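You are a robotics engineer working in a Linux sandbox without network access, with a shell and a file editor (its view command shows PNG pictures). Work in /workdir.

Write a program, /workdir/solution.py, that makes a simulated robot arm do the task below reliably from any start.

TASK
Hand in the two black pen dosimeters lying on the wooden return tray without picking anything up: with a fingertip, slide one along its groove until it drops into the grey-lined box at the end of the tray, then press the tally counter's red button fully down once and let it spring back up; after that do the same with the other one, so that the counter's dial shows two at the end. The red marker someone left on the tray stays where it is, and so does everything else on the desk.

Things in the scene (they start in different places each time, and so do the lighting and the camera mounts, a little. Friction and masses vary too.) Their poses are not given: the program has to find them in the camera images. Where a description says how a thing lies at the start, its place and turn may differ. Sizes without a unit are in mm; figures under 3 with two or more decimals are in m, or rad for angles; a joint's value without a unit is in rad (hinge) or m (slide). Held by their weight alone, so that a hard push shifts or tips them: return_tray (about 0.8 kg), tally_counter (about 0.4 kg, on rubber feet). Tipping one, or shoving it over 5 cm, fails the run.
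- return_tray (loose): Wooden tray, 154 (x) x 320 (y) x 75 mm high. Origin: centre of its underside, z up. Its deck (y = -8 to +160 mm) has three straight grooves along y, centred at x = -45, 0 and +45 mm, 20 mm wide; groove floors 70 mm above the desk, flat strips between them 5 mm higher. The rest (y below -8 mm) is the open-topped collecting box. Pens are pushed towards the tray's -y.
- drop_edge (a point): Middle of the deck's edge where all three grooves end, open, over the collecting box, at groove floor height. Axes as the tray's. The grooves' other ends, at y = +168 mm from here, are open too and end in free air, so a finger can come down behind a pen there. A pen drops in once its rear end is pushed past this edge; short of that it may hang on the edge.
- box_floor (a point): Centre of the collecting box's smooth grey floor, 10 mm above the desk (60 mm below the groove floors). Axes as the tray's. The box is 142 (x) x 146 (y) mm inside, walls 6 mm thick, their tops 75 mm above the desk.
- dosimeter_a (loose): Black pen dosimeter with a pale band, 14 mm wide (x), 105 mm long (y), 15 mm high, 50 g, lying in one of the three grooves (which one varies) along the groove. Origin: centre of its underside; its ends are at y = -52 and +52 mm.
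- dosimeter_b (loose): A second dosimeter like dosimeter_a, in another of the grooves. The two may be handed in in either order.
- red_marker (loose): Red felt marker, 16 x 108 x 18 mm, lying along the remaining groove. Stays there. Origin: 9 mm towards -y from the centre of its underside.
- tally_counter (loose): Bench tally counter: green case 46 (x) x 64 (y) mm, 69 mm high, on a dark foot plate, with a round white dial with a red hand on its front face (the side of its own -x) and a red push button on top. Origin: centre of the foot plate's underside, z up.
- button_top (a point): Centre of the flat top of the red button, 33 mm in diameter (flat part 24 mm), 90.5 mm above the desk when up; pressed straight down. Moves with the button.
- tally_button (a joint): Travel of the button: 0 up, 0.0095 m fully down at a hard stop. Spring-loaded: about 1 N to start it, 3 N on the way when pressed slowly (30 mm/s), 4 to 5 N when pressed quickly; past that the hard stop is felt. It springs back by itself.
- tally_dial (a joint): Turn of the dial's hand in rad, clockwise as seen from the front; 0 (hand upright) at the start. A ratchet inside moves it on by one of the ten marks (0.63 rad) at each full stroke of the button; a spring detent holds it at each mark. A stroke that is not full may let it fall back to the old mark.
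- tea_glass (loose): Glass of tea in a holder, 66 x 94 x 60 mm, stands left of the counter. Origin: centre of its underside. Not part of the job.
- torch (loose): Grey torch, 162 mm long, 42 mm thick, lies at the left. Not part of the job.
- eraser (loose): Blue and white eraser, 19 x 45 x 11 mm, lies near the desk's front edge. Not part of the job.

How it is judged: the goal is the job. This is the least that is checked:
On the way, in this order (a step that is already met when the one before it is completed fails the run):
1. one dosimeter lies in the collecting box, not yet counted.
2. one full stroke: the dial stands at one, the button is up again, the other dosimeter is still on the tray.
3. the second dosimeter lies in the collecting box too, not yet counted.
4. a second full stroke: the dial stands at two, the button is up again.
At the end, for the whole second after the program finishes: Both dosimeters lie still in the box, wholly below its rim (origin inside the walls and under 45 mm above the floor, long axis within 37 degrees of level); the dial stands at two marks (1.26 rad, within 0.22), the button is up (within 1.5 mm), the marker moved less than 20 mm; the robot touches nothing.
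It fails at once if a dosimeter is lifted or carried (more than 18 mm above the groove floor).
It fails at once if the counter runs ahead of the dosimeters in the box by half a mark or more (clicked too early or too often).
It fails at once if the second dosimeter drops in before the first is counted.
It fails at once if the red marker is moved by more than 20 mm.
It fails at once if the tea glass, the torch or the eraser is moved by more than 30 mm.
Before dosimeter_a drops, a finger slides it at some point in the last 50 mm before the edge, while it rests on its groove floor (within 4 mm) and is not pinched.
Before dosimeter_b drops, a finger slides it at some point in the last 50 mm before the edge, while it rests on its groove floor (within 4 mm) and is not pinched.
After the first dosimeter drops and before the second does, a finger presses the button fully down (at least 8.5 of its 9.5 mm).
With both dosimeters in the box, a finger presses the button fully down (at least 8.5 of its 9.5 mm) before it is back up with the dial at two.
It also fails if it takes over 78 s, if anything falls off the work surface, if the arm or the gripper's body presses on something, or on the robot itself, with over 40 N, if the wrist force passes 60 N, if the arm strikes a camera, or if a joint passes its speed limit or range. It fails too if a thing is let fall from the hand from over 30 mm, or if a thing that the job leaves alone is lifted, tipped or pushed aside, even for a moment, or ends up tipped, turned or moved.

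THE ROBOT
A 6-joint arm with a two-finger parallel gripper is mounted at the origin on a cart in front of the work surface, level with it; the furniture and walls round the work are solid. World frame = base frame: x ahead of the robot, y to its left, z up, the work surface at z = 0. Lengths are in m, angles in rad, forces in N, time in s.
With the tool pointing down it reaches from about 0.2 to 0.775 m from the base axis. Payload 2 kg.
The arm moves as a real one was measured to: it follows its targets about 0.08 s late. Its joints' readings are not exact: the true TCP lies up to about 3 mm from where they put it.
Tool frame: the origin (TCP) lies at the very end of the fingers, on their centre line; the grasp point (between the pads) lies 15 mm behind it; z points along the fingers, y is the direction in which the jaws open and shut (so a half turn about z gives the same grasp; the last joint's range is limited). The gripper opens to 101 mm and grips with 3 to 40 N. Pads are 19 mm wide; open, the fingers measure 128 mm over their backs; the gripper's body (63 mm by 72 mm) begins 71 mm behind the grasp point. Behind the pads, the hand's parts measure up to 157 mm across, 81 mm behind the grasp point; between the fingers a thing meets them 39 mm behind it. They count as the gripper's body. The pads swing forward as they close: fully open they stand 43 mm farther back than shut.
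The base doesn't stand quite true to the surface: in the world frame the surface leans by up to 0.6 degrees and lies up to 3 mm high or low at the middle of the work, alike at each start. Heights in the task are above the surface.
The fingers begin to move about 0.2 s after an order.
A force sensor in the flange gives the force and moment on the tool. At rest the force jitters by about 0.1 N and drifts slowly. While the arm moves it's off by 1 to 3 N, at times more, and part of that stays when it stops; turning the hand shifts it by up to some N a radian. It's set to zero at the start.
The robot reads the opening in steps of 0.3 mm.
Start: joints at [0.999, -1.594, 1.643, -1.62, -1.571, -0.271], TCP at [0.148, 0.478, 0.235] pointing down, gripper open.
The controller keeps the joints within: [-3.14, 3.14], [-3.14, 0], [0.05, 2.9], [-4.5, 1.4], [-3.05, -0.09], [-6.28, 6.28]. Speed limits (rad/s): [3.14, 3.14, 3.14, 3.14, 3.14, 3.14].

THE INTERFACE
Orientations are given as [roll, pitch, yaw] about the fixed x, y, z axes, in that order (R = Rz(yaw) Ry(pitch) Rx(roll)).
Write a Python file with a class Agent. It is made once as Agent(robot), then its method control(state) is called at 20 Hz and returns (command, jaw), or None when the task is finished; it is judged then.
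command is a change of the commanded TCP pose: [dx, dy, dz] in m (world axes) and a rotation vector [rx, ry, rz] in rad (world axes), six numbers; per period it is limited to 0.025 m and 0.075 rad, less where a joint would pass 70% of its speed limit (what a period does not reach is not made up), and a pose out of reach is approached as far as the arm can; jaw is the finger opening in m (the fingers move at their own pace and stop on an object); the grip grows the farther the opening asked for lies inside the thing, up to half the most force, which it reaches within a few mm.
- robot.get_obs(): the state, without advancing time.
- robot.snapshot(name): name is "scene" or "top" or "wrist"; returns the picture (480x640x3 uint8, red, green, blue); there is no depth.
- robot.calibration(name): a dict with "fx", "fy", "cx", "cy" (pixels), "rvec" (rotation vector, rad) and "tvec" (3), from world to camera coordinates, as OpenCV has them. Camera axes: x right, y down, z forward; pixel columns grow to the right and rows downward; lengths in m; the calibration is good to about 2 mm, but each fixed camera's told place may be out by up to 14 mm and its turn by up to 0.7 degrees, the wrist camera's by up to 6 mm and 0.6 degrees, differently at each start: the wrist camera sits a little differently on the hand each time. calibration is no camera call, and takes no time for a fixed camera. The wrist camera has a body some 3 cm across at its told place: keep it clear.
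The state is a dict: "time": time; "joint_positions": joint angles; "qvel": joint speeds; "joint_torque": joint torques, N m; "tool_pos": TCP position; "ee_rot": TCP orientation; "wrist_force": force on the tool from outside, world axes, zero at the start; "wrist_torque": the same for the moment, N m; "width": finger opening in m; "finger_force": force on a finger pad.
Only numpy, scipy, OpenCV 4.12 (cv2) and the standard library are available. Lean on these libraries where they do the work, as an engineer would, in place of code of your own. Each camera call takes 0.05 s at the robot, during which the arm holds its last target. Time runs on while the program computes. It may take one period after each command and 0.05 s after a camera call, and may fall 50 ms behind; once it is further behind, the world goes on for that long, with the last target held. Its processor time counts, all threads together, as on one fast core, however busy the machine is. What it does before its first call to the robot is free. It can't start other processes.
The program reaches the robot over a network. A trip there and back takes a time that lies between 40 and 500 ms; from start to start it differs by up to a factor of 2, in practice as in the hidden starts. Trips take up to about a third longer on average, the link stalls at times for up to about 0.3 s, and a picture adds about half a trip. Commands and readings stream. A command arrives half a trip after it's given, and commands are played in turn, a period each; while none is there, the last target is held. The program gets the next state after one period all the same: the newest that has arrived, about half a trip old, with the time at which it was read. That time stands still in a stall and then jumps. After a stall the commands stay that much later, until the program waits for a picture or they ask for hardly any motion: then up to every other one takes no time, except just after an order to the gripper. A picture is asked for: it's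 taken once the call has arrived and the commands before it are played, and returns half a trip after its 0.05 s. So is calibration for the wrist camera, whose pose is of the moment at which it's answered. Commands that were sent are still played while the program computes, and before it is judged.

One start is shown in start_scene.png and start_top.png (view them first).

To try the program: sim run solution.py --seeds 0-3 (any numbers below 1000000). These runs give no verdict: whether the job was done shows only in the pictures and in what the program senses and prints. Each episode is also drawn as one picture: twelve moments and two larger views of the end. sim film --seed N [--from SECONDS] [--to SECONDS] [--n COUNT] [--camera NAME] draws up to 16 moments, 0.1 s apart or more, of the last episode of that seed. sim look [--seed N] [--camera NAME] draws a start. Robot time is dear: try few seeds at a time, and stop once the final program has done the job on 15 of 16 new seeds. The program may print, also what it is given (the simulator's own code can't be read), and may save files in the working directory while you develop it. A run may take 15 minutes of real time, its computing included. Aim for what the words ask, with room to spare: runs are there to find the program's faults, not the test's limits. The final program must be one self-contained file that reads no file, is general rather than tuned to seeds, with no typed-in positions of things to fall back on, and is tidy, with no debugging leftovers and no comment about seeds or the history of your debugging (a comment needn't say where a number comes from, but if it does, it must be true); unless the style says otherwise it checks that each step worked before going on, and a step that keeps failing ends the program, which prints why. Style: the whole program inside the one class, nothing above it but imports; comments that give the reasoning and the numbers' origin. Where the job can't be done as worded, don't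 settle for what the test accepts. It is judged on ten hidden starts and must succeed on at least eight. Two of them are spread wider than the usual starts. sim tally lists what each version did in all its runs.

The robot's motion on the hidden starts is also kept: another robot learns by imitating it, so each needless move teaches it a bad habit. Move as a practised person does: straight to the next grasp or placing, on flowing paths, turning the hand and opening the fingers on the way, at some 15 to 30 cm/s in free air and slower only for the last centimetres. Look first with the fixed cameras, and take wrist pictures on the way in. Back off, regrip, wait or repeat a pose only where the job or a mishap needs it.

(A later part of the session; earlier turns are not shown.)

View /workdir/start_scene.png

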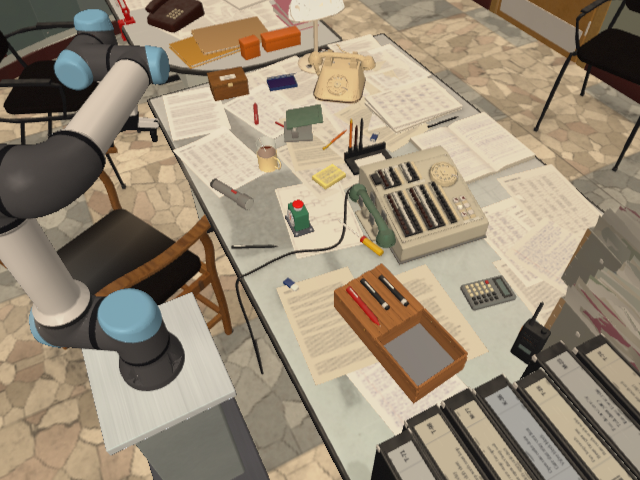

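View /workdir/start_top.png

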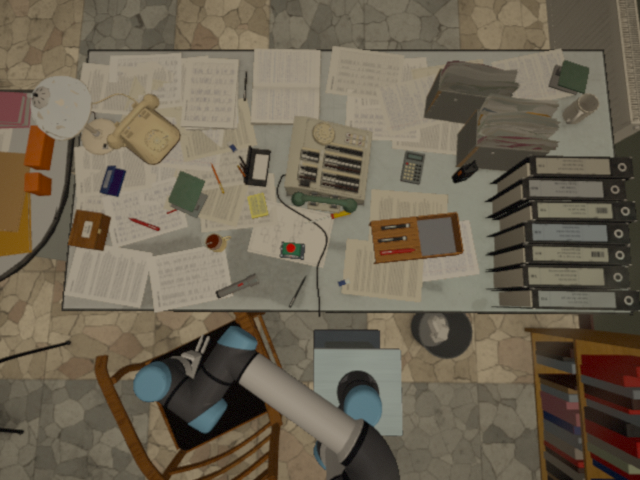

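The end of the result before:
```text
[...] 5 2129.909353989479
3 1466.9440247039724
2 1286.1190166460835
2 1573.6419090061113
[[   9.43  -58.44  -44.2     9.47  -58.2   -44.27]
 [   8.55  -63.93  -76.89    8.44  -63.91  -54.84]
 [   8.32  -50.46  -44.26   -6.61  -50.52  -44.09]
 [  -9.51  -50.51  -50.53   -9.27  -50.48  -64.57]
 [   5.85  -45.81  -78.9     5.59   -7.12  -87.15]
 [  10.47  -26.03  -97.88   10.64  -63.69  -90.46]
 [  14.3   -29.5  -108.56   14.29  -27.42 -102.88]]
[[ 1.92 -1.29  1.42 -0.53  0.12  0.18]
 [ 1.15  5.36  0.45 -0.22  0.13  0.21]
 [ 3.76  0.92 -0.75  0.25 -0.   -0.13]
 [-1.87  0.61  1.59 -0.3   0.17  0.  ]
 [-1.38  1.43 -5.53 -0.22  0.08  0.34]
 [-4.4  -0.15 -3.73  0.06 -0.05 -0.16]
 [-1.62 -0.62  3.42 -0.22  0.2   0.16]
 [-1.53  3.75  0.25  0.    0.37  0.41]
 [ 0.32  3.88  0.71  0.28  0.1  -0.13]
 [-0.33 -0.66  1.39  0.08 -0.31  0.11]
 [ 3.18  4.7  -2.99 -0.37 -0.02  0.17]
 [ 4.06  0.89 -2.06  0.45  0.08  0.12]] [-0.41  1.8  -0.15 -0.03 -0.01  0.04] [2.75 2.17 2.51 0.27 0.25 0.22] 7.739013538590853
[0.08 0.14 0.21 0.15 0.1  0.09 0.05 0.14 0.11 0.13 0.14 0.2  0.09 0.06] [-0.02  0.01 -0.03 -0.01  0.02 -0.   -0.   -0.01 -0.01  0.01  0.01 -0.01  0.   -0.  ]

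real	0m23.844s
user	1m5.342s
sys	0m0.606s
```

```bash
cd /workdir; python3 -c "
import cv2,numpy as np,pickle
rows=[]
for i in (0,1):
    log,pics=pickle.load(open(f'dev/p1_{i}.pkl','rb'))
    w=[p for p in pics if p[0]=='wrist'][-3:]
    rows.append(np.hstack([cv2.resize(p[1][100:300,220:450,::-1],None,fx=2.8,fy=2.8,interpolation=cv2.INTER_CUBIC) for p in w]))
    for p in pics[3:]:
        if p[0]=='wrist':print(np.round((p[3]['tool_pos']-p[4])*1e3,2))
cv2.imwrite('dev/z.png',np.vstack(rows))
"
```

View /workdir/dev/z.png

```text
[-0.   -0.   -0.01]
[-0.   -0.   -0.01]
[-0.01  0.01 -0.01]
[-0.   -0.01 -0.01]
[ 0.  0. -0.]
[-0.  0. -0.]
[ 2.67 -0.26  3.41]
[0. 0. 0.]
[ 0.   -0.   -0.01]
[0.36 0.15 1.48]
[-0.01 -0.    0.01]
[-0.   -0.01 -0.01]
[-0.  0. -0.]
[-0.01  0.01 -0.02]
[-0.   -0.01  0.  ]
[-0.    0.01 -0.  ]
[-0. -0. -0.]
[ 0.16 -0.08  0.71]
[-0.01  0.   -0.01]
[-0.    0.   -0.01]
[0.44 0.05 1.68]
[-0.01  0.01  0.  ]
```

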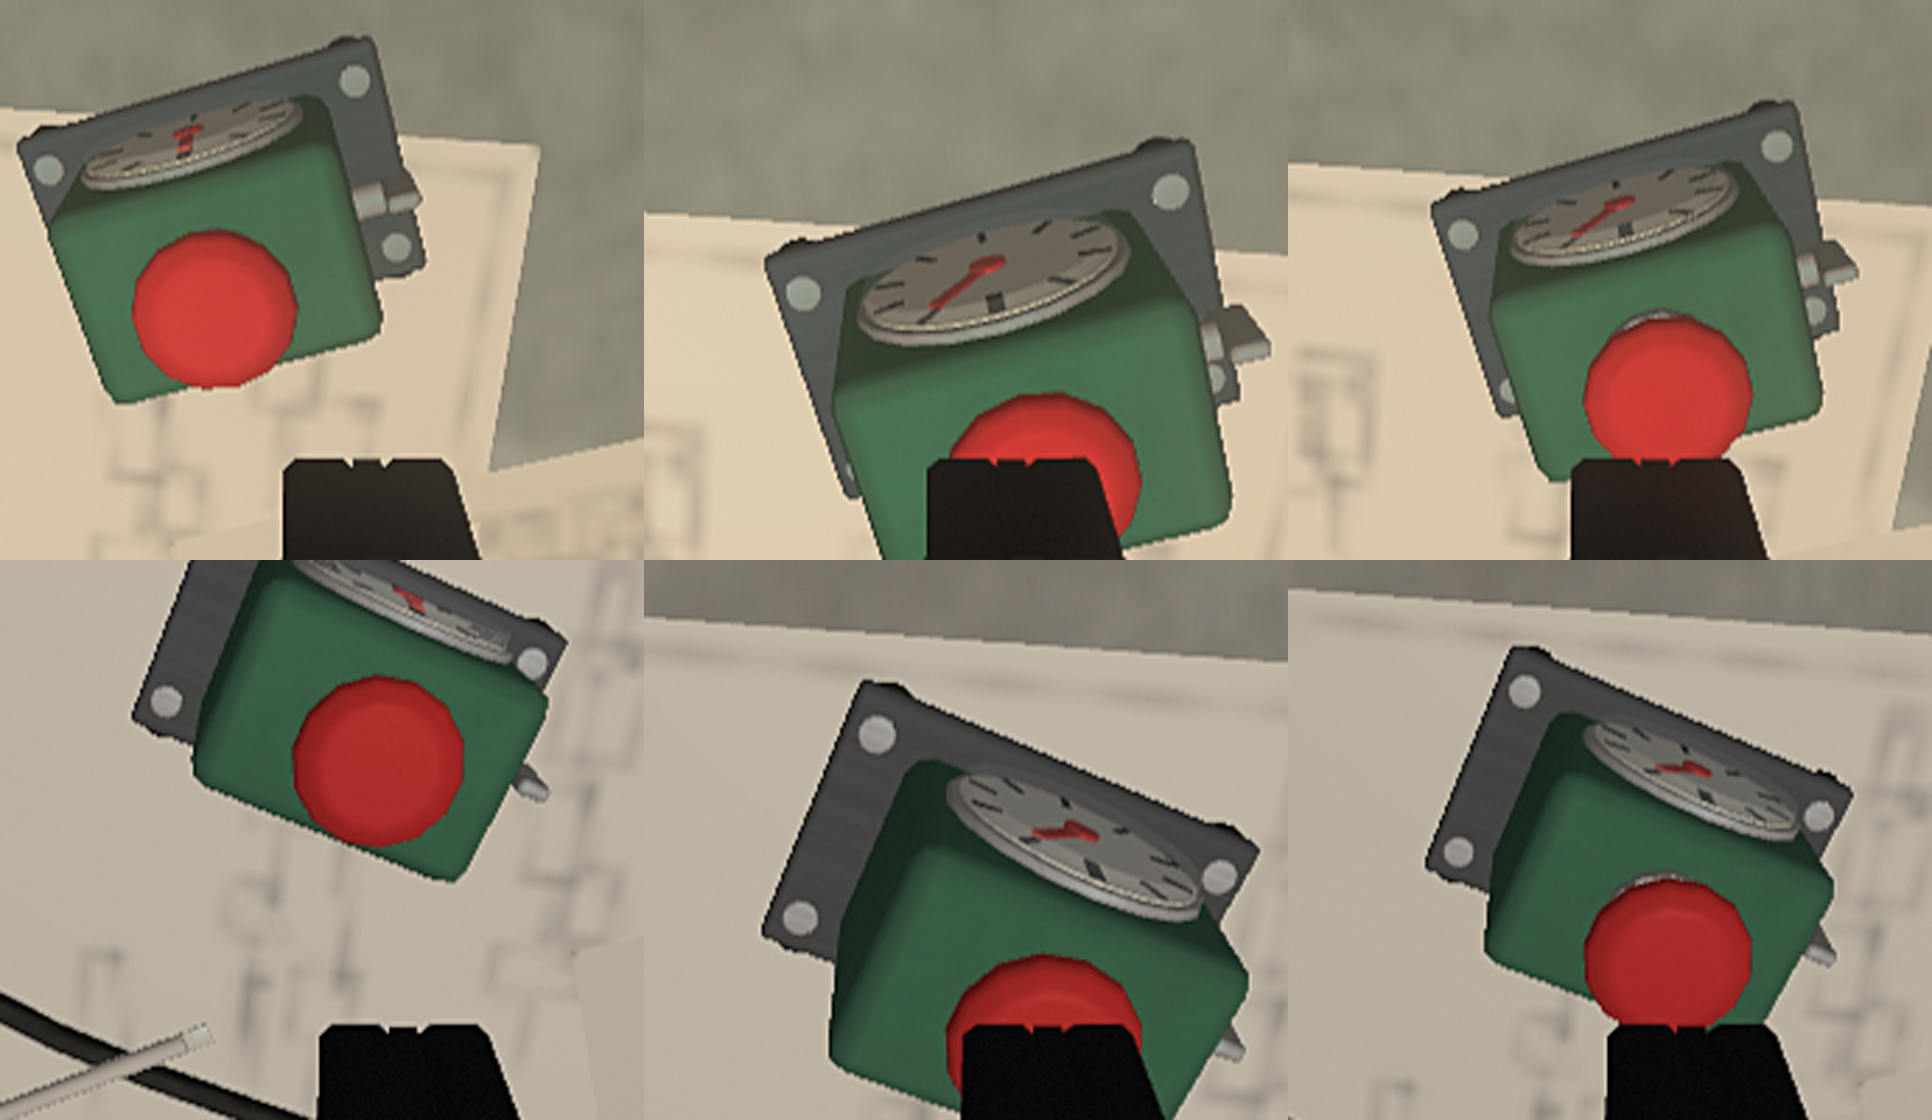

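```bash
cd /workdir; cat > solution.py <<'E'
from collections import deque

import cv2
import numpy as np
from scipy.ndimage import map_coordinates
from scipy.optimize import least_squares
from scipy.spatial.transform import Rotation


class Agent:
    """Slides two dosimeters into the tray's box and counts each on the tally counter.

    The shut fingers serve as one fingertip and always point down. The wrist camera is
    kept on the robot's side of the hand: from there it sees the whole length of the
    grooves as well as the counter's dial, so the hand turns only once, on the way in.

    The arm is stiff (about 11 N/mm, measured on the button's stop) and forces arrive
    late, so heights are taken from wrist pictures and force only confirms them.
    Lengths are in m, angles in rad.
    """

    PERIOD = 0.05
    UP = np.array([0.0, 0.0, 1.0])
    TRIES = 3

    # The tray in its own frame, from the task's description.
    HALF_WIDTH, HALF_LENGTH, EDGE_Y = 0.077, 0.160, -0.008
    GROOVES, GROOVE_HALF_WIDTH = (-0.045, 0.0, 0.045), 0.010
    BOX_Z, GROOVE_Z, DECK_Z, WALL = 0.010, 0.070, 0.075, 0.006
    PEN_LENGTH, PEN_WIDTH = 0.105, 0.014

    # The counter, from the task's description ...
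    BUTTON_Z, BUTTON_RADIUS, STROKE, MARK = 0.0905, 0.0165, 0.0095, 2 * np.pi / 10
    # ... and from wrist pictures: how far the button's outline lies under its top, and
    # where the dial's hub is (in front of and below the button's top), and the hand's length.
    RIM_DEPTH, HUB_FRONT, HUB_BELOW, HAND_LENGTH = 0.004, 0.026, 0.052, 0.015

    # Half of the shut fingers' 27 mm over their backs: the face that pushes.
    FINGER_BACK = 0.0135
    # Straight edges of one half of the open gripper (tool frame, mm), fitted to wrist
    # pictures. Seen from the camera, the dark side is on the right from first end to second.
    GRIPPER_EDGES = np.array([
        [[9.5, -61.0, -44.2], [9.5, -55.0, -44.2]],
        [[8.5, -63.9, -76.9], [8.5, -63.9, -54.8]],
        [[8.3, -50.5, -44.2], [-6.6, -50.5, -44.1]],
        [[-9.5, -50.5, -50.5], [-9.3, -50.5, -64.6]],
        [[5.9, -45.8, -78.9], [5.6, -7.1, -87.2]],
        [[10.5, -26.0, -97.9], [10.6, -63.7, -90.5]],
        [[14.3, -29.5, -108.6], [14.3, -27.4, -102.9]]]) / 1000

    # The fingertip slides between the strips (75 mm) and the pen's top (84 mm), low enough
    # to keep hold of the pen's end as it tilts over the edge.
    SLIDE_Z = 0.078
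    # Travel height: 40 mm over the tallest things on the way, the button and the marker.
    TRAVEL_Z = 0.130
    FREE_SPEED, NEAR_SPEED, SLIDE_SPEED, PRESS_SPEED = 0.27, 0.15, 0.12, 0.03
    # The last joint's pace, under the 2.2 rad/s at which the controller drops motion.
    TURN_SPEED = 1.5
    # The spring takes up to 5 N and the sensor is off by up to 3 N: more is the hard stop.
    STOP_FORCE = 8.0

    def __init__(self, robot):
        self.robot = robot
        self.steps = self.job()
        # Targets [x, y, z, yaw] run through a 0.35 s window, which rounds every corner.
        self.window = np.hanning(9)[1:-1] / np.hanning(9).sum()
        self.targets = None
        self.state = self.target = self.sent = None
        self.jaw = None
        self.mount = self.lens = None
        self.tray = self.button = self.stop_z = None

    def control(self, state):
        self.state = state
        if self.targets is None:
            self.restart_path()
            self.jaw = state["width"]
        try:
            next(self.steps)
        except StopIteration:
            return None
        self.targets.append(self.target.copy())
        pose = self.window @ np.array(self.targets)
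        change, self.sent = pose - self.sent, pose
        return np.r_[change[:3], 0.0, 0.0, change[3]], self.jaw

    # ---------------------------------------------------------------- the job

    def job(self):
        try:
            pens = yield from self.survey()
            for count, (groove, rear) in enumerate(pens, 1):
                yield from self.hand_in(groove, rear, count)
                yield from self.tally(count)
            print("Both dosimeters are in the box and counted.")
        except RuntimeError as reason:
            print("Giving up:", reason)
            yield from self.move([*self.target[:2], max(self.target[2], self.TRAVEL_Z)],
                                 self.NEAR_SPEED)
            yield from self.rest()

    def survey(self):
        """Finds tray and button from above, then measures the tray on the way in."""
        top = self.robot.snapshot("top"), self.told_camera("top")
        self.tray = self.find_tray(*top, np.array([0.0, 0.0]), 0.8, np.arange(0, 360, 6))
        self.button = self.find_button(*top, np.array([0.0, 0.0]), 0.8)
        self.calibrate_wrist()
        rough = self.on_tray(0, 0, 0)

        # Over the grooves' rear ends, with the camera between the tray's two sides so
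        # that both top edges stand out against the desk.
        self.jaw = 0.0
        view = (0.030, self.HALF_LENGTH + 0.020, 0.175)
        yield from self.move(self.on_tray(*view), self.FREE_SPEED, self.hand_yaw())
        for _ in range(self.TRIES):
            picture = yield from self.look()
            self.tray = self.find_tray(*picture, self.on_tray(0, 0, 0)[:2], 0.05,
                                       np.degrees(self.tray_yaw()) + np.arange(-6, 7, 2))
            if self.measure_tray(*picture):
                pens = [(x, self.pen_rear(*picture, x)) for x in self.GROOVES[::-1]]
                pens = [(x, rear) for x, rear in pens if rear is not None and rear > 0.05]
                if len(pens) == 2:
                    # The top camera's error at the tray is much the same at the counter.
                    self.button[:2] += (self.on_tray(0, 0, 0) - rough)[:2]
                    return pens
            yield from self.move(self.on_tray(*view), self.NEAR_SPEED, self.hand_yaw())
        raise RuntimeError("the wrist camera does not show the tray with two dosimeters")

    def hand_in(self, groove, rear, count):
        """Slides the pen in one groove over the edge and sees that it has dropped."""
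        for attempt in range(self.TRIES):
            # 25 mm behind the pen: the rounded corner (20 mm) is over before the touch.
            behind = rear + self.FINGER_BACK + 0.025
            height = self.SLIDE_Z - 0.001 * attempt
            past = self.EDGE_Y - 0.020
            above = self.on_tray(groove, behind, self.TRAVEL_Z - 0.015)
            yield from self.move(above, self.FREE_SPEED, self.hand_yaw())
            yield from self.move(self.on_tray(groove, behind, height), self.SLIDE_SPEED)
            yield from self.move(self.on_tray(groove, past, height), self.SLIDE_SPEED,
                                 guarded=True)
            yield from self.move(self.on_tray(groove, past - 0.010, self.TRAVEL_Z),
                                 self.NEAR_SPEED)
            picture = yield from self.look()
            rear = self.pen_rear(*picture, groove)
            if rear is None:
                if not self.pen_in_box(*picture):
                    raise RuntimeError(f"dosimeter {count} is neither on the deck nor in the box")
                print(f"Dosimeter {count} is in the box.")
                return
            print(f"Dosimeter {count} has not dropped; sliding it again.")
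        raise RuntimeError(f"dosimeter {count} does not drop into the box")

    def tally(self, count):
        """Presses the button once and sees that it is up again and the dial has moved on."""
        # From here the fingertip hides neither the button nor the dial.
        view = 0.045 * self.UP
        if self.stop_z is None:
            yield from self.move(self.button + view + 0.010 * self.UP, self.FREE_SPEED)
            picture = yield from self.look()
            self.button = self.measure_button(*picture)
        else:
            yield from self.move(self.button + view - 0.010 * self.UP, self.FREE_SPEED)
        for _ in range(self.TRIES):
            yield from self.press()
            yield from self.move(self.button + view, self.NEAR_SPEED)
            picture = yield from self.look()
            if self.measure_button(*picture)[2] < self.button[2] - self.STROKE / 2:
                raise RuntimeError("the button has not sprung back")
            marks = self.read_dial(*picture)
            if marks is None:
                # Pressing again on a guess could count too many.
                print(f"Stroke {count} reached the hard stop; the dial cannot be read from here.")
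                return
            print(f"Stroke {count} reached the hard stop; the dial shows {marks:.1f}.")
            if round(marks) == count:
                return
            if round(marks) != count - 1:
                break
        raise RuntimeError(f"the dial does not show {count}")

    def press(self):
        """One stroke, down to where the hard stop is felt."""
        yield from self.move(self.button + 0.015 * self.UP, self.NEAR_SPEED)
        yield from self.move(self.button + 0.004 * self.UP, self.NEAR_SPEED / 2)
        free = self.state["wrist_force"][2]
        expected = self.button[2] - self.STROKE
        bottom = expected - 0.0004 if self.stop_z is None else self.stop_z
        yield from self.move([*self.button[:2], bottom], self.PRESS_SPEED)
        deadline = self.state["time"] + 6.0
        while True:
            height = self.state["tool_pos"][2]
            if height < expected + 0.003 and self.state["wrist_force"][2] - free > self.STOP_FORCE:
                break
            if height < expected - 0.005 or self.state["time"] > deadline:
                raise RuntimeError("the button's hard stop is not where it should be")
            # The target leads the last reading by 1 mm at most. That holds the force to
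            # about 15 N however late the readings are.
            self.target[2] = min(self.target[2], height - 0.001)
            yield
        self.stop_z = height - 0.0005

    # ----------------------------------------------------------------- motion

    def restart_path(self):
        """Takes the resting arm's own pose as the start of the path."""
        yaw = self.state["ee_rot"][2]
        if self.sent is not None:
            yaw = self.sent[3] + self.wrap(yaw - self.sent[3])
        self.target = np.r_[self.state["tool_pos"], yaw]
        self.sent = self.target.copy()
        self.targets = deque([self.sent] * len(self.window), len(self.window))

    def move(self, point, speed, yaw=None, guarded=False):
        """Runs the target straight to a point. The next move follows without a stop."""
        start = self.target.copy()
        way = np.r_[point - start[:3], 0.0 if yaw is None else self.wrap(yaw - start[3])]
        # The last joint makes up for the base's swing as well as turning the hand.
        swing = np.arctan2(point[1], point[0]) - np.arctan2(start[1], start[0])
        duration = max(np.linalg.norm(way[:3]) / speed, abs(way[3] - swing) / self.TURN_SPEED)
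        periods = max(1, round(duration / self.PERIOD))
        free = self.state["wrist_force"].copy()
        for i in range(1, periods + 1):
            # A pen needs under 1 N, so 15 N means that the finger has met something else.
            if guarded and np.linalg.norm(self.state["wrist_force"] - free) > 15.0:
                raise RuntimeError("the finger is blocked on the tray")
            self.target = start + way * i / periods
            yield

    def rest(self):
        """Lets the smoothing run out and the arm (0.08 s late) catch up."""
        for _ in range(len(self.window) + 1):
            yield

    def look(self):
        """A wrist picture at the end of the path, with the camera's pose."""
        yield from self.rest()
        image = self.robot.snapshot("wrist")
        self.state = self.robot.get_obs()
        while np.abs(self.state["qvel"]).max() > 0.03:
            yield
        hand = Rotation.from_euler("xyz", self.state["ee_rot"]).as_matrix()
        axes, place = self.mount
        return image, (hand @ axes, self.state["tool_pos"] + hand @ place, self.lens)

    def on_tray(self, x, y, z):
        axes, origin = self.tray
        return origin + np.stack(np.broadcast_arrays(x, y, z), -1) @ axes.T

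    def tray_yaw(self):
        return np.arctan2(self.tray[0][1, 0], self.tray[0][0, 0])

    def hand_yaw(self):
        """A finger's back leads along the groove, and the camera is on the tray's -x side."""
        return self.tray_yaw() + np.pi

    @staticmethod
    def wrap(angle):
        return (angle + np.pi) % (2 * np.pi) - np.pi

    # ---------------------------------------------------------------- cameras

    def told_camera(self, name):
        """A camera is (its axes, its place, its lens)."""
        told = self.robot.calibration(name)
        axes = Rotation.from_rotvec(told["rvec"]).as_matrix().T
        lens = np.array([[told["fx"], told["fy"]], [told["cx"], told["cy"]]])
        return axes, -axes @ told["tvec"], lens

    @staticmethod
    def project(camera, points):
        axes, place, (focal, centre) = camera
        seen = (points - place) @ axes
        return seen[..., :2] / seen[..., 2:] * focal + centre

    @staticmethod
    def moved(pose, change):
        """A pose (axes, place) shifted by change[:3] and turned by change[3:]."""
        return Rotation.from_rotvec(change[3:]).as_matrix() @ pose[0], pose[1] + change[:3]

    def sample(self, layer, camera, points):
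        """A picture's values at a grid of points in space; zero outside the picture."""
        pixels = self.project(camera, points).astype(np.float32)
        return cv2.remap(layer.astype(np.float32), pixels, None, cv2.INTER_LINEAR)

    @staticmethod
    def level_grid(centre, reach, step, height):
        span = np.arange(-round(reach / step), round(reach / step) + 1) * step
        x, y = np.meshgrid(centre[0] + span, centre[1] + span, indexing="ij")
        return np.dstack([x, y, np.full_like(x, height)])

    @staticmethod
    def colours(image):
        """Masks by hue and saturation, which the lighting changes least."""
        hue, saturation, value = cv2.split(cv2.cvtColor(image, cv2.COLOR_RGB2HSV))
        vivid = (saturation > 100) & (value > 35)
        return {"wood": vivid & (hue > 6) & (hue < 22),
                "red": vivid & ((hue < 6) | (hue > 172)),
                "green": (saturation > 60) & (hue > 50) & (hue < 95)}

    @staticmethod
    def contrast(image, channel):
        """How much weaker a channel is than red, whatever the brightness."""
        red, other = image[..., 0].astype(float), image[..., channel].astype(float)
        return (red - other) / (red + other + 20)

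    def outline(self, ends, count):
        """Points along edges given by their ends in the picture, and their left normals."""
        along = ends[:, 1] - ends[:, 0]
        share = (np.arange(count) + 0.5) / count
        points = ends[:, :1] + along[:, None] * share[:, None]
        normals = along[:, ::-1] * [1, -1] / np.linalg.norm(along, axis=1, keepdims=True)
        return points.reshape(-1, 2), np.repeat(normals, count, axis=0)

    def fit_edges(self, layer, edges, count, start, spread, reaches, least_step):
        """Fits edges(change) to where the layer rises across them, from right to left.

        The search narrows through reaches (pixels); spread is the change to be expected.
        Returns the change and the share of points that ended within a pixel of an edge.
        """
        change = np.array(start, float)
        for reach in reaches:
            points, normals = self.outline(edges(change), count)
            offsets = np.arange(-reach - 1, reach + 1.25, 0.5)
            across = points[:, None] + normals[:, None] * offsets[:, None]
            profile = map_coordinates(layer, across[..., ::-1].transpose(2, 0, 1), order=1,
                                      mode="nearest")
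            rise = profile[:, 4:] - profile[:, :-4]
            peak = rise.max(axis=1, keepdims=True)
            near = np.abs(np.arange(rise.shape[1]) - rise.argmax(axis=1)[:, None]) <= 3
            weight = np.maximum(rise - peak / 2, 0) * near + 1e-12
            found = points + normals * (weight @ offsets[2:-2] / weight.sum(axis=1))[:, None]
            clear = peak[:, 0] > least_step

            def misses(change):
                moved, normals = self.outline(edges(change), count)
                return ((found - moved) * normals).sum(axis=1)[clear]

            change = least_squares(lambda c: np.r_[misses(c) / (reach / 4), c / spread], change,
                                   loss="cauchy", x_scale=spread, max_nfev=8).x
        return change, np.sum(np.abs(misses(change)) < 1) / len(clear)

    def calibrate_wrist(self):
        """Finds how the camera sits on the hand from the outline of the open gripper.

        Its told place may be 6 mm out, which is more than the fingertip's room for error.
        """
        axes, place, self.lens = self.told_camera("wrist")
        hand = Rotation.from_euler("xyz", self.state["ee_rot"]).as_matrix()
        told = hand.T @ axes, hand.T @ (place - self.state["tool_pos"])
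        model = np.concatenate([self.GRIPPER_EDGES, self.GRIPPER_EDGES[:, ::-1] * [1, -1, 1]])
        image = self.robot.snapshot("wrist")
        layer = np.log(cv2.cvtColor(image, cv2.COLOR_RGB2GRAY) + 20.0)

        def edges(change):
            return self.project((*self.moved(told, change), self.lens), model)

        def sharpness(change):
            points, normals = self.outline(edges(change), 6)
            light, dark = (map_coordinates(layer, (points + side * normals).T[::-1], order=0,
                                           mode="nearest") for side in (4, -4))
            return np.clip(light - dark, 0, 1).sum()

        shifts = np.arange(-0.009, 0.0091, 0.0015)
        start = max((np.array([x, y, 0, 0, 0, 0]) for x in shifts for y in shifts), key=sharpness)
        spread = np.array([0.003] * 3 + [0.005] * 3)
        change, share = self.fit_edges(layer, edges, 10, start, spread, (12, 8, 4, 2, 2), 0.25)
        if share < 0.6:
            raise RuntimeError("the wrist camera does not show the gripper's outline")
        self.mount = self.moved(told, change)

    # ------------------------------------------------------------ tray and pens

    def find_tray(self, image, camera, centre, reach, degrees):
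        """The tray's rough pose: a wooden deck, an empty box, and no wood all round."""
        step, size = 0.005, 0.2
        grid = self.level_grid(centre, reach + size, step, self.DECK_Z)
        wood = self.sample(2.0 * self.colours(image)["wood"] - 1, camera, grid)
        patch = self.level_grid((0, 0), size, step, 0.0)
        best = 0.0, None
        for angle in np.radians(degrees):
            axes = Rotation.from_euler("z", angle).as_matrix()
            x, y, _ = np.moveaxis(patch @ axes, -1, 0)
            out = np.maximum(np.abs(x) - self.HALF_WIDTH, np.abs(y) - self.HALF_LENGTH)
            box = (out < -3 * self.WALL) & (y < self.EDGE_Y - 2 * self.WALL)
            deck = (out < 0) & ((y > self.EDGE_Y) | (out > -self.WALL))
            shape = (1.0 * deck - 0.5 * box - ((out > 0) & (out < 0.02))).astype(np.float32)
            _, score, _, (j, i) = cv2.minMaxLoc(cv2.matchTemplate(wood, shape, cv2.TM_CCORR))
            if score / np.abs(shape).sum() > best[0]:
                origin = grid[i + len(patch) // 2, j + len(patch) // 2] * [1, 1, 0]
                best = score / np.abs(shape).sum(), (axes, origin)
        if best[0] < 0.2:
            raise RuntimeError("the tray is not to be seen")
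        return best[1]

    def measure_tray(self, image, camera):
        """Fits the deck's four edges. Its known size gives its height, their slant its lean."""
        w, back, front, z = self.HALF_WIDTH, self.HALF_LENGTH, self.EDGE_Y, self.DECK_Z
        middle = (back + front) / 2
        model = [[(-w, middle, z), (-w, back - 0.005, z)], [(-w, front, z), (-w, middle, z)],
                 [(w, middle, z), (w, front, z)], [(w, back - 0.005, z), (w, middle, z)],
                 [(-w + 0.01, back, z), (w - 0.01, back, z)]]
        model += [[(x + 0.008, front, self.GROOVE_Z), (x - 0.008, front, self.GROOVE_Z)]
                  for x in self.GROOVES]
        pivot = np.array([0, middle, z])
        deck = self.tray[0], self.on_tray(*pivot)

        def edges(change):
            axes, place = self.moved(deck, change)
            return self.project(camera, place + (np.array(model) - pivot) @ axes.T)

        spread = np.array([0.01, 0.01, 0.005, 0.005, 0.005, 0.03])
        change, share = self.fit_edges(-self.contrast(image, 2), edges, 12, np.zeros(6), spread,
                                       (14, 7, 3, 2), 0.08)
        axes, place = self.moved(deck, change)
        self.tray = axes, place - axes @ pivot
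        # Desk and joint readings together put the deck within 8 mm of its nominal height.
        return share > 0.5 and abs(place[2] - z) < 0.008

    def black(self, image, camera):
        """Pixels as dark as a pen's barrel, judged against the deck, without the hand's own."""
        x, y = np.meshgrid(np.linspace(-0.07, 0.07, 20), np.linspace(0.0, 0.15, 20))
        deck = self.sample(image[..., 0], camera, self.on_tray(x, y, self.DECK_Z))
        dark = (image.max(axis=2) < 0.5 * np.median(deck[deck > 0]))
        dark &= self.contrast(image, 2) < 0.2
        # The shut hand fills a wedge from the fingertip to the picture's lower edge.
        wedge = np.array([[0.012, -0.018, 0.0], [0.012, 0.018, 0.0], [0.012, 0.036, -0.04],
                          [0.012, 0.05, -0.12], [0.012, -0.05, -0.12], [0.012, -0.036, -0.04]])
        corners = self.project((*self.mount, self.lens), wedge).astype(np.int32)
        return cv2.fillPoly(dark.astype(np.uint8), [corners], 0)

    def pen_rear(self, image, camera, groove):
        """Tray y of the rear end of a black pen in a groove or hanging on its edge, or None."""
        along = np.arange(self.EDGE_Y, self.HALF_LENGTH + 0.02, 0.001)
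        x, y = np.meshgrid(groove + np.arange(-0.012, 0.0121, 0.001), along)
        grid = self.on_tray(x, y, self.GROOVE_Z + self.PEN_WIDTH / 2)
        # Beside its pale clip a barrel still shows over 6 mm of black across.
        barrel = self.sample(self.black(image, camera), camera, grid).sum(axis=1) > 6
        return along[barrel].max() if barrel.sum() >= 3 else None

    def pen_in_box(self, image, camera):
        """Whether black covers a quarter of a pen's area in the box; walls and hand hide some."""
        step, half = 0.002, self.HALF_WIDTH - self.WALL
        x, y = np.meshgrid(np.arange(-half, half, step),
                           np.arange(self.WALL - self.HALF_LENGTH, self.EDGE_Y, step))
        grid = self.on_tray(x, y, self.BOX_Z + self.PEN_WIDTH)
        area = self.sample(self.black(image, camera), camera, grid).sum() * step ** 2
        return area > self.PEN_LENGTH * self.PEN_WIDTH / 4

    # ---------------------------------------------------------------- counter

    def find_button(self, image, camera, centre, reach):
        """The button's rough place: a red disc with green round it."""
        step = 0.003
        grid = self.level_grid(centre, reach, step, self.BUTTON_Z - self.RIM_DEPTH)
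        radius = np.linalg.norm(self.level_grid((0, 0), 0.03, step, 0.0), axis=2)
        disc, ring = radius < self.BUTTON_RADIUS, (radius > self.BUTTON_RADIUS) & (radius < 0.03)
        colours = self.colours(image)
        red, green = (cv2.filter2D(self.sample(colours[name], camera, grid), -1, zone / zone.sum())
                      for name, zone in (("red", disc), ("green", ring)))
        _, score, _, (j, i) = cv2.minMaxLoc(red * np.minimum(green / 0.2, 1))
        if score < 0.4:
            raise RuntimeError("the counter's button is not to be seen")
        return grid[i, j] + self.RIM_DEPTH * self.UP

    def measure_button(self, image, camera):
        """Fits the button's rim, whose known size gives its height. Returns its top."""
        rough = self.find_button(image, camera, self.button, 0.07)
        turn = np.linspace(2 * np.pi, 0, 25)
        rim = np.c_[np.cos(turn), np.sin(turn), 0 * turn] * self.BUTTON_RADIUS
        rim = rough - self.RIM_DEPTH * self.UP + np.stack([rim[:-1], rim[1:]], axis=1)
        change, share = self.fit_edges(
            -self.contrast(image, 1), lambda c: self.project(camera, rim + c), 3,
            np.zeros(3), np.full(3, 0.01), (8, 4, 2), 0.12)
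        if share < 0.5:
            raise RuntimeError("the button's outline is not clear")
        return rough + change

    def read_dial(self, image, camera):
        """The dial's reading in marks, or None if its hand is not seen clearly.

        The counter's turn is not known, so the red hand is matched for each pair of turn
        and reading: the turn sets where the hub is, the reading where the hand points.
        """
        red = (self.contrast(image, 1) > 0.2) & (self.contrast(image[..., 1:], 1) < 0.15)
        count, labels, stats, centres = cv2.connectedComponentsWithStats(red.astype(np.uint8))
        toward = np.arctan2(*(camera[1] - self.button)[1::-1])
        turn, angle = np.meshgrid(toward + np.radians(np.arange(-60, 61, 2)),
                                  np.arange(-1, 4, 0.1) * self.MARK)
        front = np.dstack([np.cos(turn), np.sin(turn), 0 * turn]).reshape(-1, 3)
        angle = angle.reshape(-1, 1)
        hub = self.button + self.HUB_FRONT * front - self.HUB_BELOW * self.UP
        hand = np.cos(angle) * self.UP + np.sin(angle) * np.cross(self.UP, front)
        hub, tip = (self.project(camera, p) for p in (hub, hub + self.HAND_LENGTH * hand))
        blobs = [k for k in range(1, count) if 15 < stats[k, cv2.CC_STAT_AREA] < 300
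                 and np.linalg.norm(hub - centres[k], axis=1).min() < 15]
        if not blobs:
            return None
        pixels = np.argwhere(np.isin(labels, blobs))[:, ::-1]
        line = hub[:, None] + (tip - hub)[:, None] * np.linspace(0, 1, 12)[:, None]
        gaps = np.linalg.norm(line[:, :, None] - pixels, axis=3)
        miss = gaps.min(axis=1).mean(axis=1) + gaps.min(axis=2).mean(axis=1)
        marks = angle[miss.argmin(), 0] / self.MARK
        return marks if miss.min() < 3.5 and abs(marks - round(marks)) < 0.35 else None
E
cat > dev/off.py <<'E'
import sys,pickle,time,numpy as np,cv2
sys.path.insert(0,'.');cv2.setNumThreads(1)
from solution import Agent
from scipy.spatial.transform import Rotation as R
np.set_printoptions(precision=2,suppress=True,linewidth=170)
class Fake:
    def __init__(s,pics):s.p={n:(im,c) for n,im,c,*_ in pics[:3]}
    def snapshot(s,n):return s.p[n][0]
    def calibration(s,n):return s.p[n][1]
_f=Agent.fit_edges
def f(s,*a):
    t=time.time();r=_f(s,*a);print('    fit',r[0]*1e3,'share %.2f'%r[1],'t %.3f'%(time.time()-t));return r
Agent.fit_edges=f
def cam(a,st):
    h=R.from_euler('xyz',st['ee_rot']).as_matrix();return h@a.mount[0],st['tool_pos']+h@a.mount[1],a.lens
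if __name__=='__main__':
  for i in (0,1):
    log,pics=pickle.load(open(f'dev/p1_{i}.pkl','rb'))
    a=Agent(Fake(pics));a.state=log[0][0];top=pics[0][1],a.told_camera('top')
    t=time.time();a.tray=a.find_tray(*top,np.zeros(2),.8,np.arange(0,360,6));a.button=a.find_button(*top,np.zeros(2),.8);print(a.tray[1]*1e3,a.tray_yaw(),a.button*1e3,time.time()-t)
    t=time.time();a.calibrate_wrist();print(time.time()-t)
    w=[p for p in pics if p[0]=='wrist']
    for k in (1,4,5,6):
        p=w[k][1],cam(a,w[k][3]);a.tray=a.find_tray(*p,a.tray[1][:2],.05,np.degrees(a.tray_yaw())+np.arange(-6,7,2))
        print(a.measure_tray(*p),a.on_tray(.022,.008,.075)*1e3,a.on_tray(0,.08,.075)*1e3,a.tray_yaw(),[a.pen_rear(*p,x) for x in a.GROOVES])
    for k in (-3,-1):
        p=w[k][1],cam(a,w[k][3]);a.button=a.measure_button(*p);print(a.button*1e3,a.read_dial(*p))
    p=w[-2][1],cam(a,w[-2][3]);print(a.read_dial(*p))
E
python3 dev/off.py
```

```text
[ 540. -160.    0.] 0.20943951023931953 [501.  351.   90.5] 0.23334383964538574
    fit [ 0.95  5.38  0.26 -3.76  4.56  3.81] share 0.82 t 0.028
0.04428362846374512
    fit [ -0.35  -2.45   1.22 -48.39 -39.11  -4.48] share 0.66 t 0.027
True [ 569.14 -165.1    80.6 ] [533.04 -99.2   76.  ] 0.20574398009606998 [None, None, None]
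    fit [-0.9  -4.06  0.52  0.11  0.59 13.77] share 0.66 t 0.025
True [ 572.01 -167.29   75.5 ] [ 534.86 -101.81   75.52] 0.21951363818023542 [np.float64(0.132), None, np.float64(0.141)]
    fit [-2.27  1.32  4.04 29.8  -0.36  1.72] share 0.83 t 0.018
True [ 569.8  -170.87   77.22] [ 532.53 -105.48   79.16] 0.22113263039746855 [np.float64(0.135), None, np.float64(0.143)]
    fit [ -2.01  -0.73   1.28 -15.63 -10.67  -2.23] share 0.85 t 0.029
True [ 572.67 -169.44   77.63] [ 535.57 -103.94   76.21] 0.21896029329738878 [np.float64(0.134), None, np.float64(0.142)]
    fit [-1.94 -0.    1.82] share 1.00 t 0.010
[511.06 333.    92.32] 0.19999999999999976
    fit [0.26 0.03 0.87] share 0.83 t 0.010
[511.32 333.03  91.37] None
1.2999999999999994
[ 535. -205.    0.] -0.2094395102393201 [534.  249.   90.5] 0.1897420883178711
    fit [ 1.79 -1.33  1.32 -9.02  3.21  2.46] share 0.95 t 0.025
0.03902149200439453
    fit [ -1.06  -0.66   2.38 -70.27   7.    41.86] share 0.82 t 0.027
True [ 560.3  -198.69   82.36] [ 555.83 -123.72   77.1 ] -0.23698508125818296 [np.float64(0.13999999999999999), np.float64(0.13999999999999999), None]
    fit [  0.53  -3.61   2.1    3.37  50.99 -10.66] share 0.74 t 0.025
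True [ 559.64 -202.61   76.6 ] [ 555.97 -127.42   77.07] -0.2478758097558375 [np.float64(0.144), np.float64(0.145), None]
    fit [  0.39  -1.21   2.65   1.35 -21.43   3.26] share 0.84 t 0.019
True [ 556.47 -203.54   77.66] [ 552.56 -128.35   77.68] -0.24467805999499562 [np.float64(0.147), np.float64(0.147), None]
    fit [  0.68  -0.05   1.5  -13.07 -11.53  -1.14] share 0.86 t 0.027
True [ 558.67 -203.49   77.48] [ 554.86 -128.31   76.46] -0.24575065639586813 [np.float64(0.146), np.float64(0.146), None]
    fit [ 0.83 -0.09  1.57] share 1.00 t 0.007
[525.83 245.91  92.07] 1.0999999999999996
    fit [-0.4  -0.03  1.77] share 0.88 t 0.011
[525.44 245.88  92.27] 1.2999999999999994
1.2999999999999994
```

```bash
cd /workdir; python3 - <<'E'
s=open('solution.py').read()
old=s[s.index("            change = least_squares("):s.index("        return change, np.sum(")]
new='''            def residuals(change):
                # Cauchy weighting, so that a foreign edge next to ours counts for little.
                miss = misses(change) / (reach / 4)
                return np.r_[np.sign(miss) * np.sqrt(np.log1p(miss ** 2)), change / spread]

            change = least_squares(residuals, change, x_scale=spread, max_nfev=10).x
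'''
open('solution.py','w').write(s.replace(old,new))
E
cat > dev/dial.py <<'E'
exec(open('dev/off.py').read().split("if __name__")[0])
from scipy.optimize import least_squares
# hub and hand-tip pixels read off the zoomed picture
Z={0:[((188,132),(184,153),0),((986-644,266),(930-644,308),1),((1619-1288,203),(1575-1288,236),1)],
   1:[((408,597-560),(419,612-560),0),((1080-644,830-560),(1034-644,836-560),1),((1696-1288,768-560),(1660-1288,770-560),1)]}
D=[]
for i,B in ((0,[511.06,333,92.4]),(1,[525.7,245.9,92.3])):
    log,pics=pickle.load(open(f'dev/p1_{i}.pkl','rb'));a=Agent(Fake(pics));a.state=log[0][0];a.calibrate_wrist()
    w=[p for p in pics if p[0]=='wrist'][-3:]
    for p,(h,t,m) in zip(w,Z[i]): D.append((i,np.array(B),cam(a,p[3]),(np.array([h,t])+.5)/2.8-.5+[220,100],m))
def res(x):
    o=[]
    for i,B,c,uv,m in D:
        fr=np.array([np.cos(x[3+i]),np.sin(x[3+i]),0]);hub=B+x[0]*fr-[0,0,x[1]];an=m*.628
        tip=hub+x[2]*(np.cos(an)*a.UP+np.sin(an)*np.cross(a.UP,fr));o.append(a.project(c,np.array([hub,tip])/1e3)-uv)
    return np.ravel(o)
r=least_squares(res,[26,52,15,3.3,2.6]);print(r.x,r.fun)
E
python3 dev/dial.py
```

```text
    fit [ 0.96  5.37  0.26 -3.79  4.47  3.77] share 0.82 t 0.022
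    fit [ 1.8  -1.32  1.32 -8.95  3.2   2.5 ] share 0.95 t 0.027
[25.86 55.41 18.92  3.28  2.58] [ 0.19  0.29 -0.2  -0.8   0.14 -0.38  0.51  0.02  0.07  0.33 -0.82  0.27 -0.15  0.34 -0.36 -0.68  0.04  0.66  0.55 -0.39  0.2   0.79 -0.82 -0.47]
```

```bash
cd /workdir; sed -i 's/0.004, 0.026, 0.052, 0.015/0.004, 0.026, 0.0555, 0.019/' solution.py; python3 dev/off.py | grep -v fit
cat > dev/wrap.py <<'E'

import pickle,os,time
Base=Agent
TOUCH=__TOUCH__
class Rec:
    def __init__(s,r,log): s.r=r;s.log=log
    def snapshot(s,n):
        im=s.r.snapshot(n);s.log['pics'].append([n,im,s.r.get_obs()]);return im
    def calibration(s,n):
        c=s.r.calibration(n);s.log['cal'][n]=c;return c
    def get_obs(s): return s.r.get_obs()
class Agent(Base):
    def __init__(s,r):
        s.log={'pics':[],'cal':{},'st':[],'looks':[]};Base.__init__(s,Rec(r,s.log));np.set_printoptions(precision=2,suppress=True)
    def control(s,st):
        c=Base.control(s,st);s.log['st'].append((st,s.sent.copy()))
        if c is None:
            s.log.update(tray=s.tray,button=s.button,mount=s.mount,lens=s.lens)
            n='/workdir/dev/r_%03d.pkl'%len([f for f in os.listdir('/workdir/dev') if f.startswith('r_')]);print(n)
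            pickle.dump(s.log,open(n,'wb'))
        return c
    def look(s):
        p=yield from Base.look(s);s.log['looks'].append(p);return p
    def fit_edges(s,*a):
        r=Base.fit_edges(s,*a);print('   fit',r[0]*1e3,'%.2f'%r[1]);return r
    def press(s):
        yield from Base.press(s);print('   button',s.button*1e3,'stop-expected %.2f'%((s.stop_z-s.button[2]+s.STROKE)*1e3),'t',s.state['time'])
    def survey(s):
        s.pens=yield from Base.survey(s);print('   pens',np.array(s.pens).ravel()*1e3,'deck',s.on_tray(0,0,.075)*1e3,s.on_tray(0,.16,.075)*1e3,'btn rough',s.button*1e3);return s.pens
    def job(s):
        yield from Base.job(s)
        if TOUCH:
            g=[p[0] for p in s.pens];x=0.0225 if (0.045 in g and 0.0 in g) else -0.0225 if 0.0 in g else 0.064
            for y in (0.14,0.015):
                yield from s.move(s.on_tray(x,y,.12),.27);yield from s.move(s.on_tray(x,y,.079),.1);yield from s.rest();yield from s.rest()
                f=s.state['wrist_force'][2]
                while s.state['wrist_force'][2]-f<3:
                    s.target[2]=min(s.target[2],s.state['tool_pos'][2]-.0008);yield
                print('   touch-vision %.2f'%((s.state['tool_pos'][2]-s.on_tray(x,y,.075)[2])*1e3),s.state['tool_pos']*1e3)
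                yield from s.move(s.on_tray(x,y,.12),.15)
            yield from s.rest()
E
cat > dev/mk.sh <<'E'
cat solution.py > devrun.py; sed "s/__TOUCH__/$1/" dev/wrap.py >> devrun.py
E
sh dev/mk.sh True; sim run devrun.py --seeds 2-4
```

```text
[ 540. -160.    0.] 0.20943951023931953 [501.  351.   90.5] 0.1765305995941162
0.032187700271606445
True [ 572.62 -172.01   75.42] [ 535.5  -106.51   75.29] 0.2191302163131547 [None, None, None]
True [ 572.02 -167.3    75.5 ] [ 534.87 -101.83   75.53] 0.2195758157665828 [np.float64(0.132), None, np.float64(0.141)]
True [ 569.73 -170.57   78.02] [ 532.55 -105.11   78.81] 0.21980405777156106 [np.float64(0.135), None, np.float64(0.143)]
True [ 572.67 -169.56   77.48] [ 535.59 -104.05   76.42] 0.21871294894118057 [np.float64(0.134), None, np.float64(0.142)]
[511.07 333.    92.32] 0.19999999999999976
[511.33 333.03  91.38] 0.9999999999999994
0.9999999999999994
[ 535. -205.    0.] -0.2094395102393201 [534.  249.   90.5] 0.15192627906799316
0.029515743255615234
True [ 557.75 -206.03   75.79] [ 553.95 -130.84   75.65] -0.24604963186918952 [np.float64(0.149), np.float64(0.149), None]
True [ 558.87 -202.56   76.21] [ 555.13 -127.37   75.86] -0.24684912361206704 [np.float64(0.144), np.float64(0.145), None]
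True [ 556.4  -203.49   77.7 ] [ 552.59 -128.3    77.96] -0.24601080396190533 [np.float64(0.146), np.float64(0.147), None]
True [ 558.64 -203.57   77.22] [ 554.87 -128.38   76.39] -0.24640538535192477 [np.float64(0.146), np.float64(0.146), None]
[525.83 245.91  92.07] 0.9999999999999994
[525.44 245.88  92.27] 0.9999999999999994
0.9999999999999994
seed 2: ran (32.57 s, 0.44 s of it while the program computed)
  peaks (forces smoothed over 0.04 s; joint_speed as a share of its limit): {'wrist_N': 10.82, 'joint_speed': 0.38}
  printed:
       fit [ 3.53  0.95 -0.94  4.54  2.53 -2.27] 0.89
       fit [  0.99   0.8    2.51 -14.58  13.07  -1.99] 0.95
       pens [ 45. 140.   0. 140.] deck [ 625.85 -234.16   78.8 ] [659.41 -77.74  76.09] btn rough [544.87 375.75  90.5 ]
    Dosimeter 1 is in the box.
       fit [-0.39 -0.43  2.25] 0.99
       button [541.48 375.32  92.75] stop-expected -0.74 t 11.6833
       fit [ 0.12 -0.52  1.85] 0.97
    Stroke 1 reached the hard stop; the dial shows 1.1.
    Dosimeter 2 is in the box.
       button [541.48 375.32  92.75] stop-expected -0.74 t 21.1917
       fit [ 0.11 -0.52  1.88] 0.97
    Stroke 2 reached the hard stop; the dial shows 1.8.
    Both dosimeters are in the box and counted.
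       touch-vision 1.77 [ 677.28 -101.98   77.98]
       touch-vision 0.10 [ 651.05 -224.19   78.43]
    /workdir/dev/r_002.pkl
seed 3: ran (30.66 s, 0.26 s of it while the program computed)
  peaks (forces smoothed over 0.04 s; joint_speed as a share of its limit): {'wrist_N': 10.85, 'joint_speed': 0.49}
  printed:
       fit [-1.89  0.61  1.58 -5.06  3.08 -0.08] 0.95
       fit [ -1.82   0.76   1.16 -13.06   7.39   1.04] 0.97
       pens [ 45. 138.   0. 128.] deck [ 458.26 -149.23   77.14] [452.51  10.66  75.09] btn rough [552.71 408.79  90.5 ]
    Dosimeter 1 is in the box.
       fit [0.24 0.57 2.12] 0.94
       button [555.95 409.36  92.62] stop-expected -0.59 t 10.9167
       fit [-0.01 -0.52  1.76] 0.92
    Stroke 1 reached the hard stop; the dial shows 1.1.
    Dosimeter 2 is in the box.
       button [555.95 409.36  92.62] stop-expected -0.56 t 19.9833
       fit [ 0.06 -0.39  1.51] 0.96
    Stroke 2 reached the hard stop; the dial shows 1.8.
    Both dosimeters are in the box and counted.
       touch-vision 1.86 [475.75  -8.49  77.03]
       touch-vision 0.70 [ 480.25 -133.42   77.47]
    /workdir/dev/r_001.pkl
seed 4: ran (30.39 s, 0.63 s of it while the program computed)
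  peaks (forces smoothed over 0.04 s; joint_speed as a share of its limit): {'wrist_N': 9.71, 'joint_speed': 0.42}
  printed:
       fit [-1.52  1.41 -5.58 -3.77  2.3   5.59] 0.88
       fit [-1.7  -2.32  3.47 -4.91  2.85 31.62] 0.93
       pens [ 45. 142. -45. 133.] deck [ 525.64 -142.86   78.88] [559.42  13.53  78.01] btn rough [468.43 256.77  90.5 ]
    Dosimeter 1 is in the box.
       fit [0.63 0.85 1.68] 1.00
       button [460.06 260.61  92.18] stop-expected -0.39 t 10.4833
       fit [-0.05 -0.08  1.14] 0.90
    Stroke 1 reached the hard stop; the dial shows 1.1.
    Dosimeter 2 is in the box.
       button [460.06 260.61  92.18] stop-expected -0.38 t 18.0583
       fit [-0.06 -0.08  1.15] 0.90
    Stroke 2 reached the hard stop; the dial shows 1.9.
    Both dosimeters are in the box and counted.
       touch-vision -0.49 [617.78 -19.52  77.52]
       touch-vision -0.83 [ 591.39 -141.71   77.86]
    /workdir/dev/r_000.pkl
seed 2 drawn, picture: /workdir/pics/film_7_2.png
seed 3 drawn, picture: /workdir/pics/film_7_3.png
seed 4 drawn, picture: /workdir/pics/film_7_4.png
3 run
```

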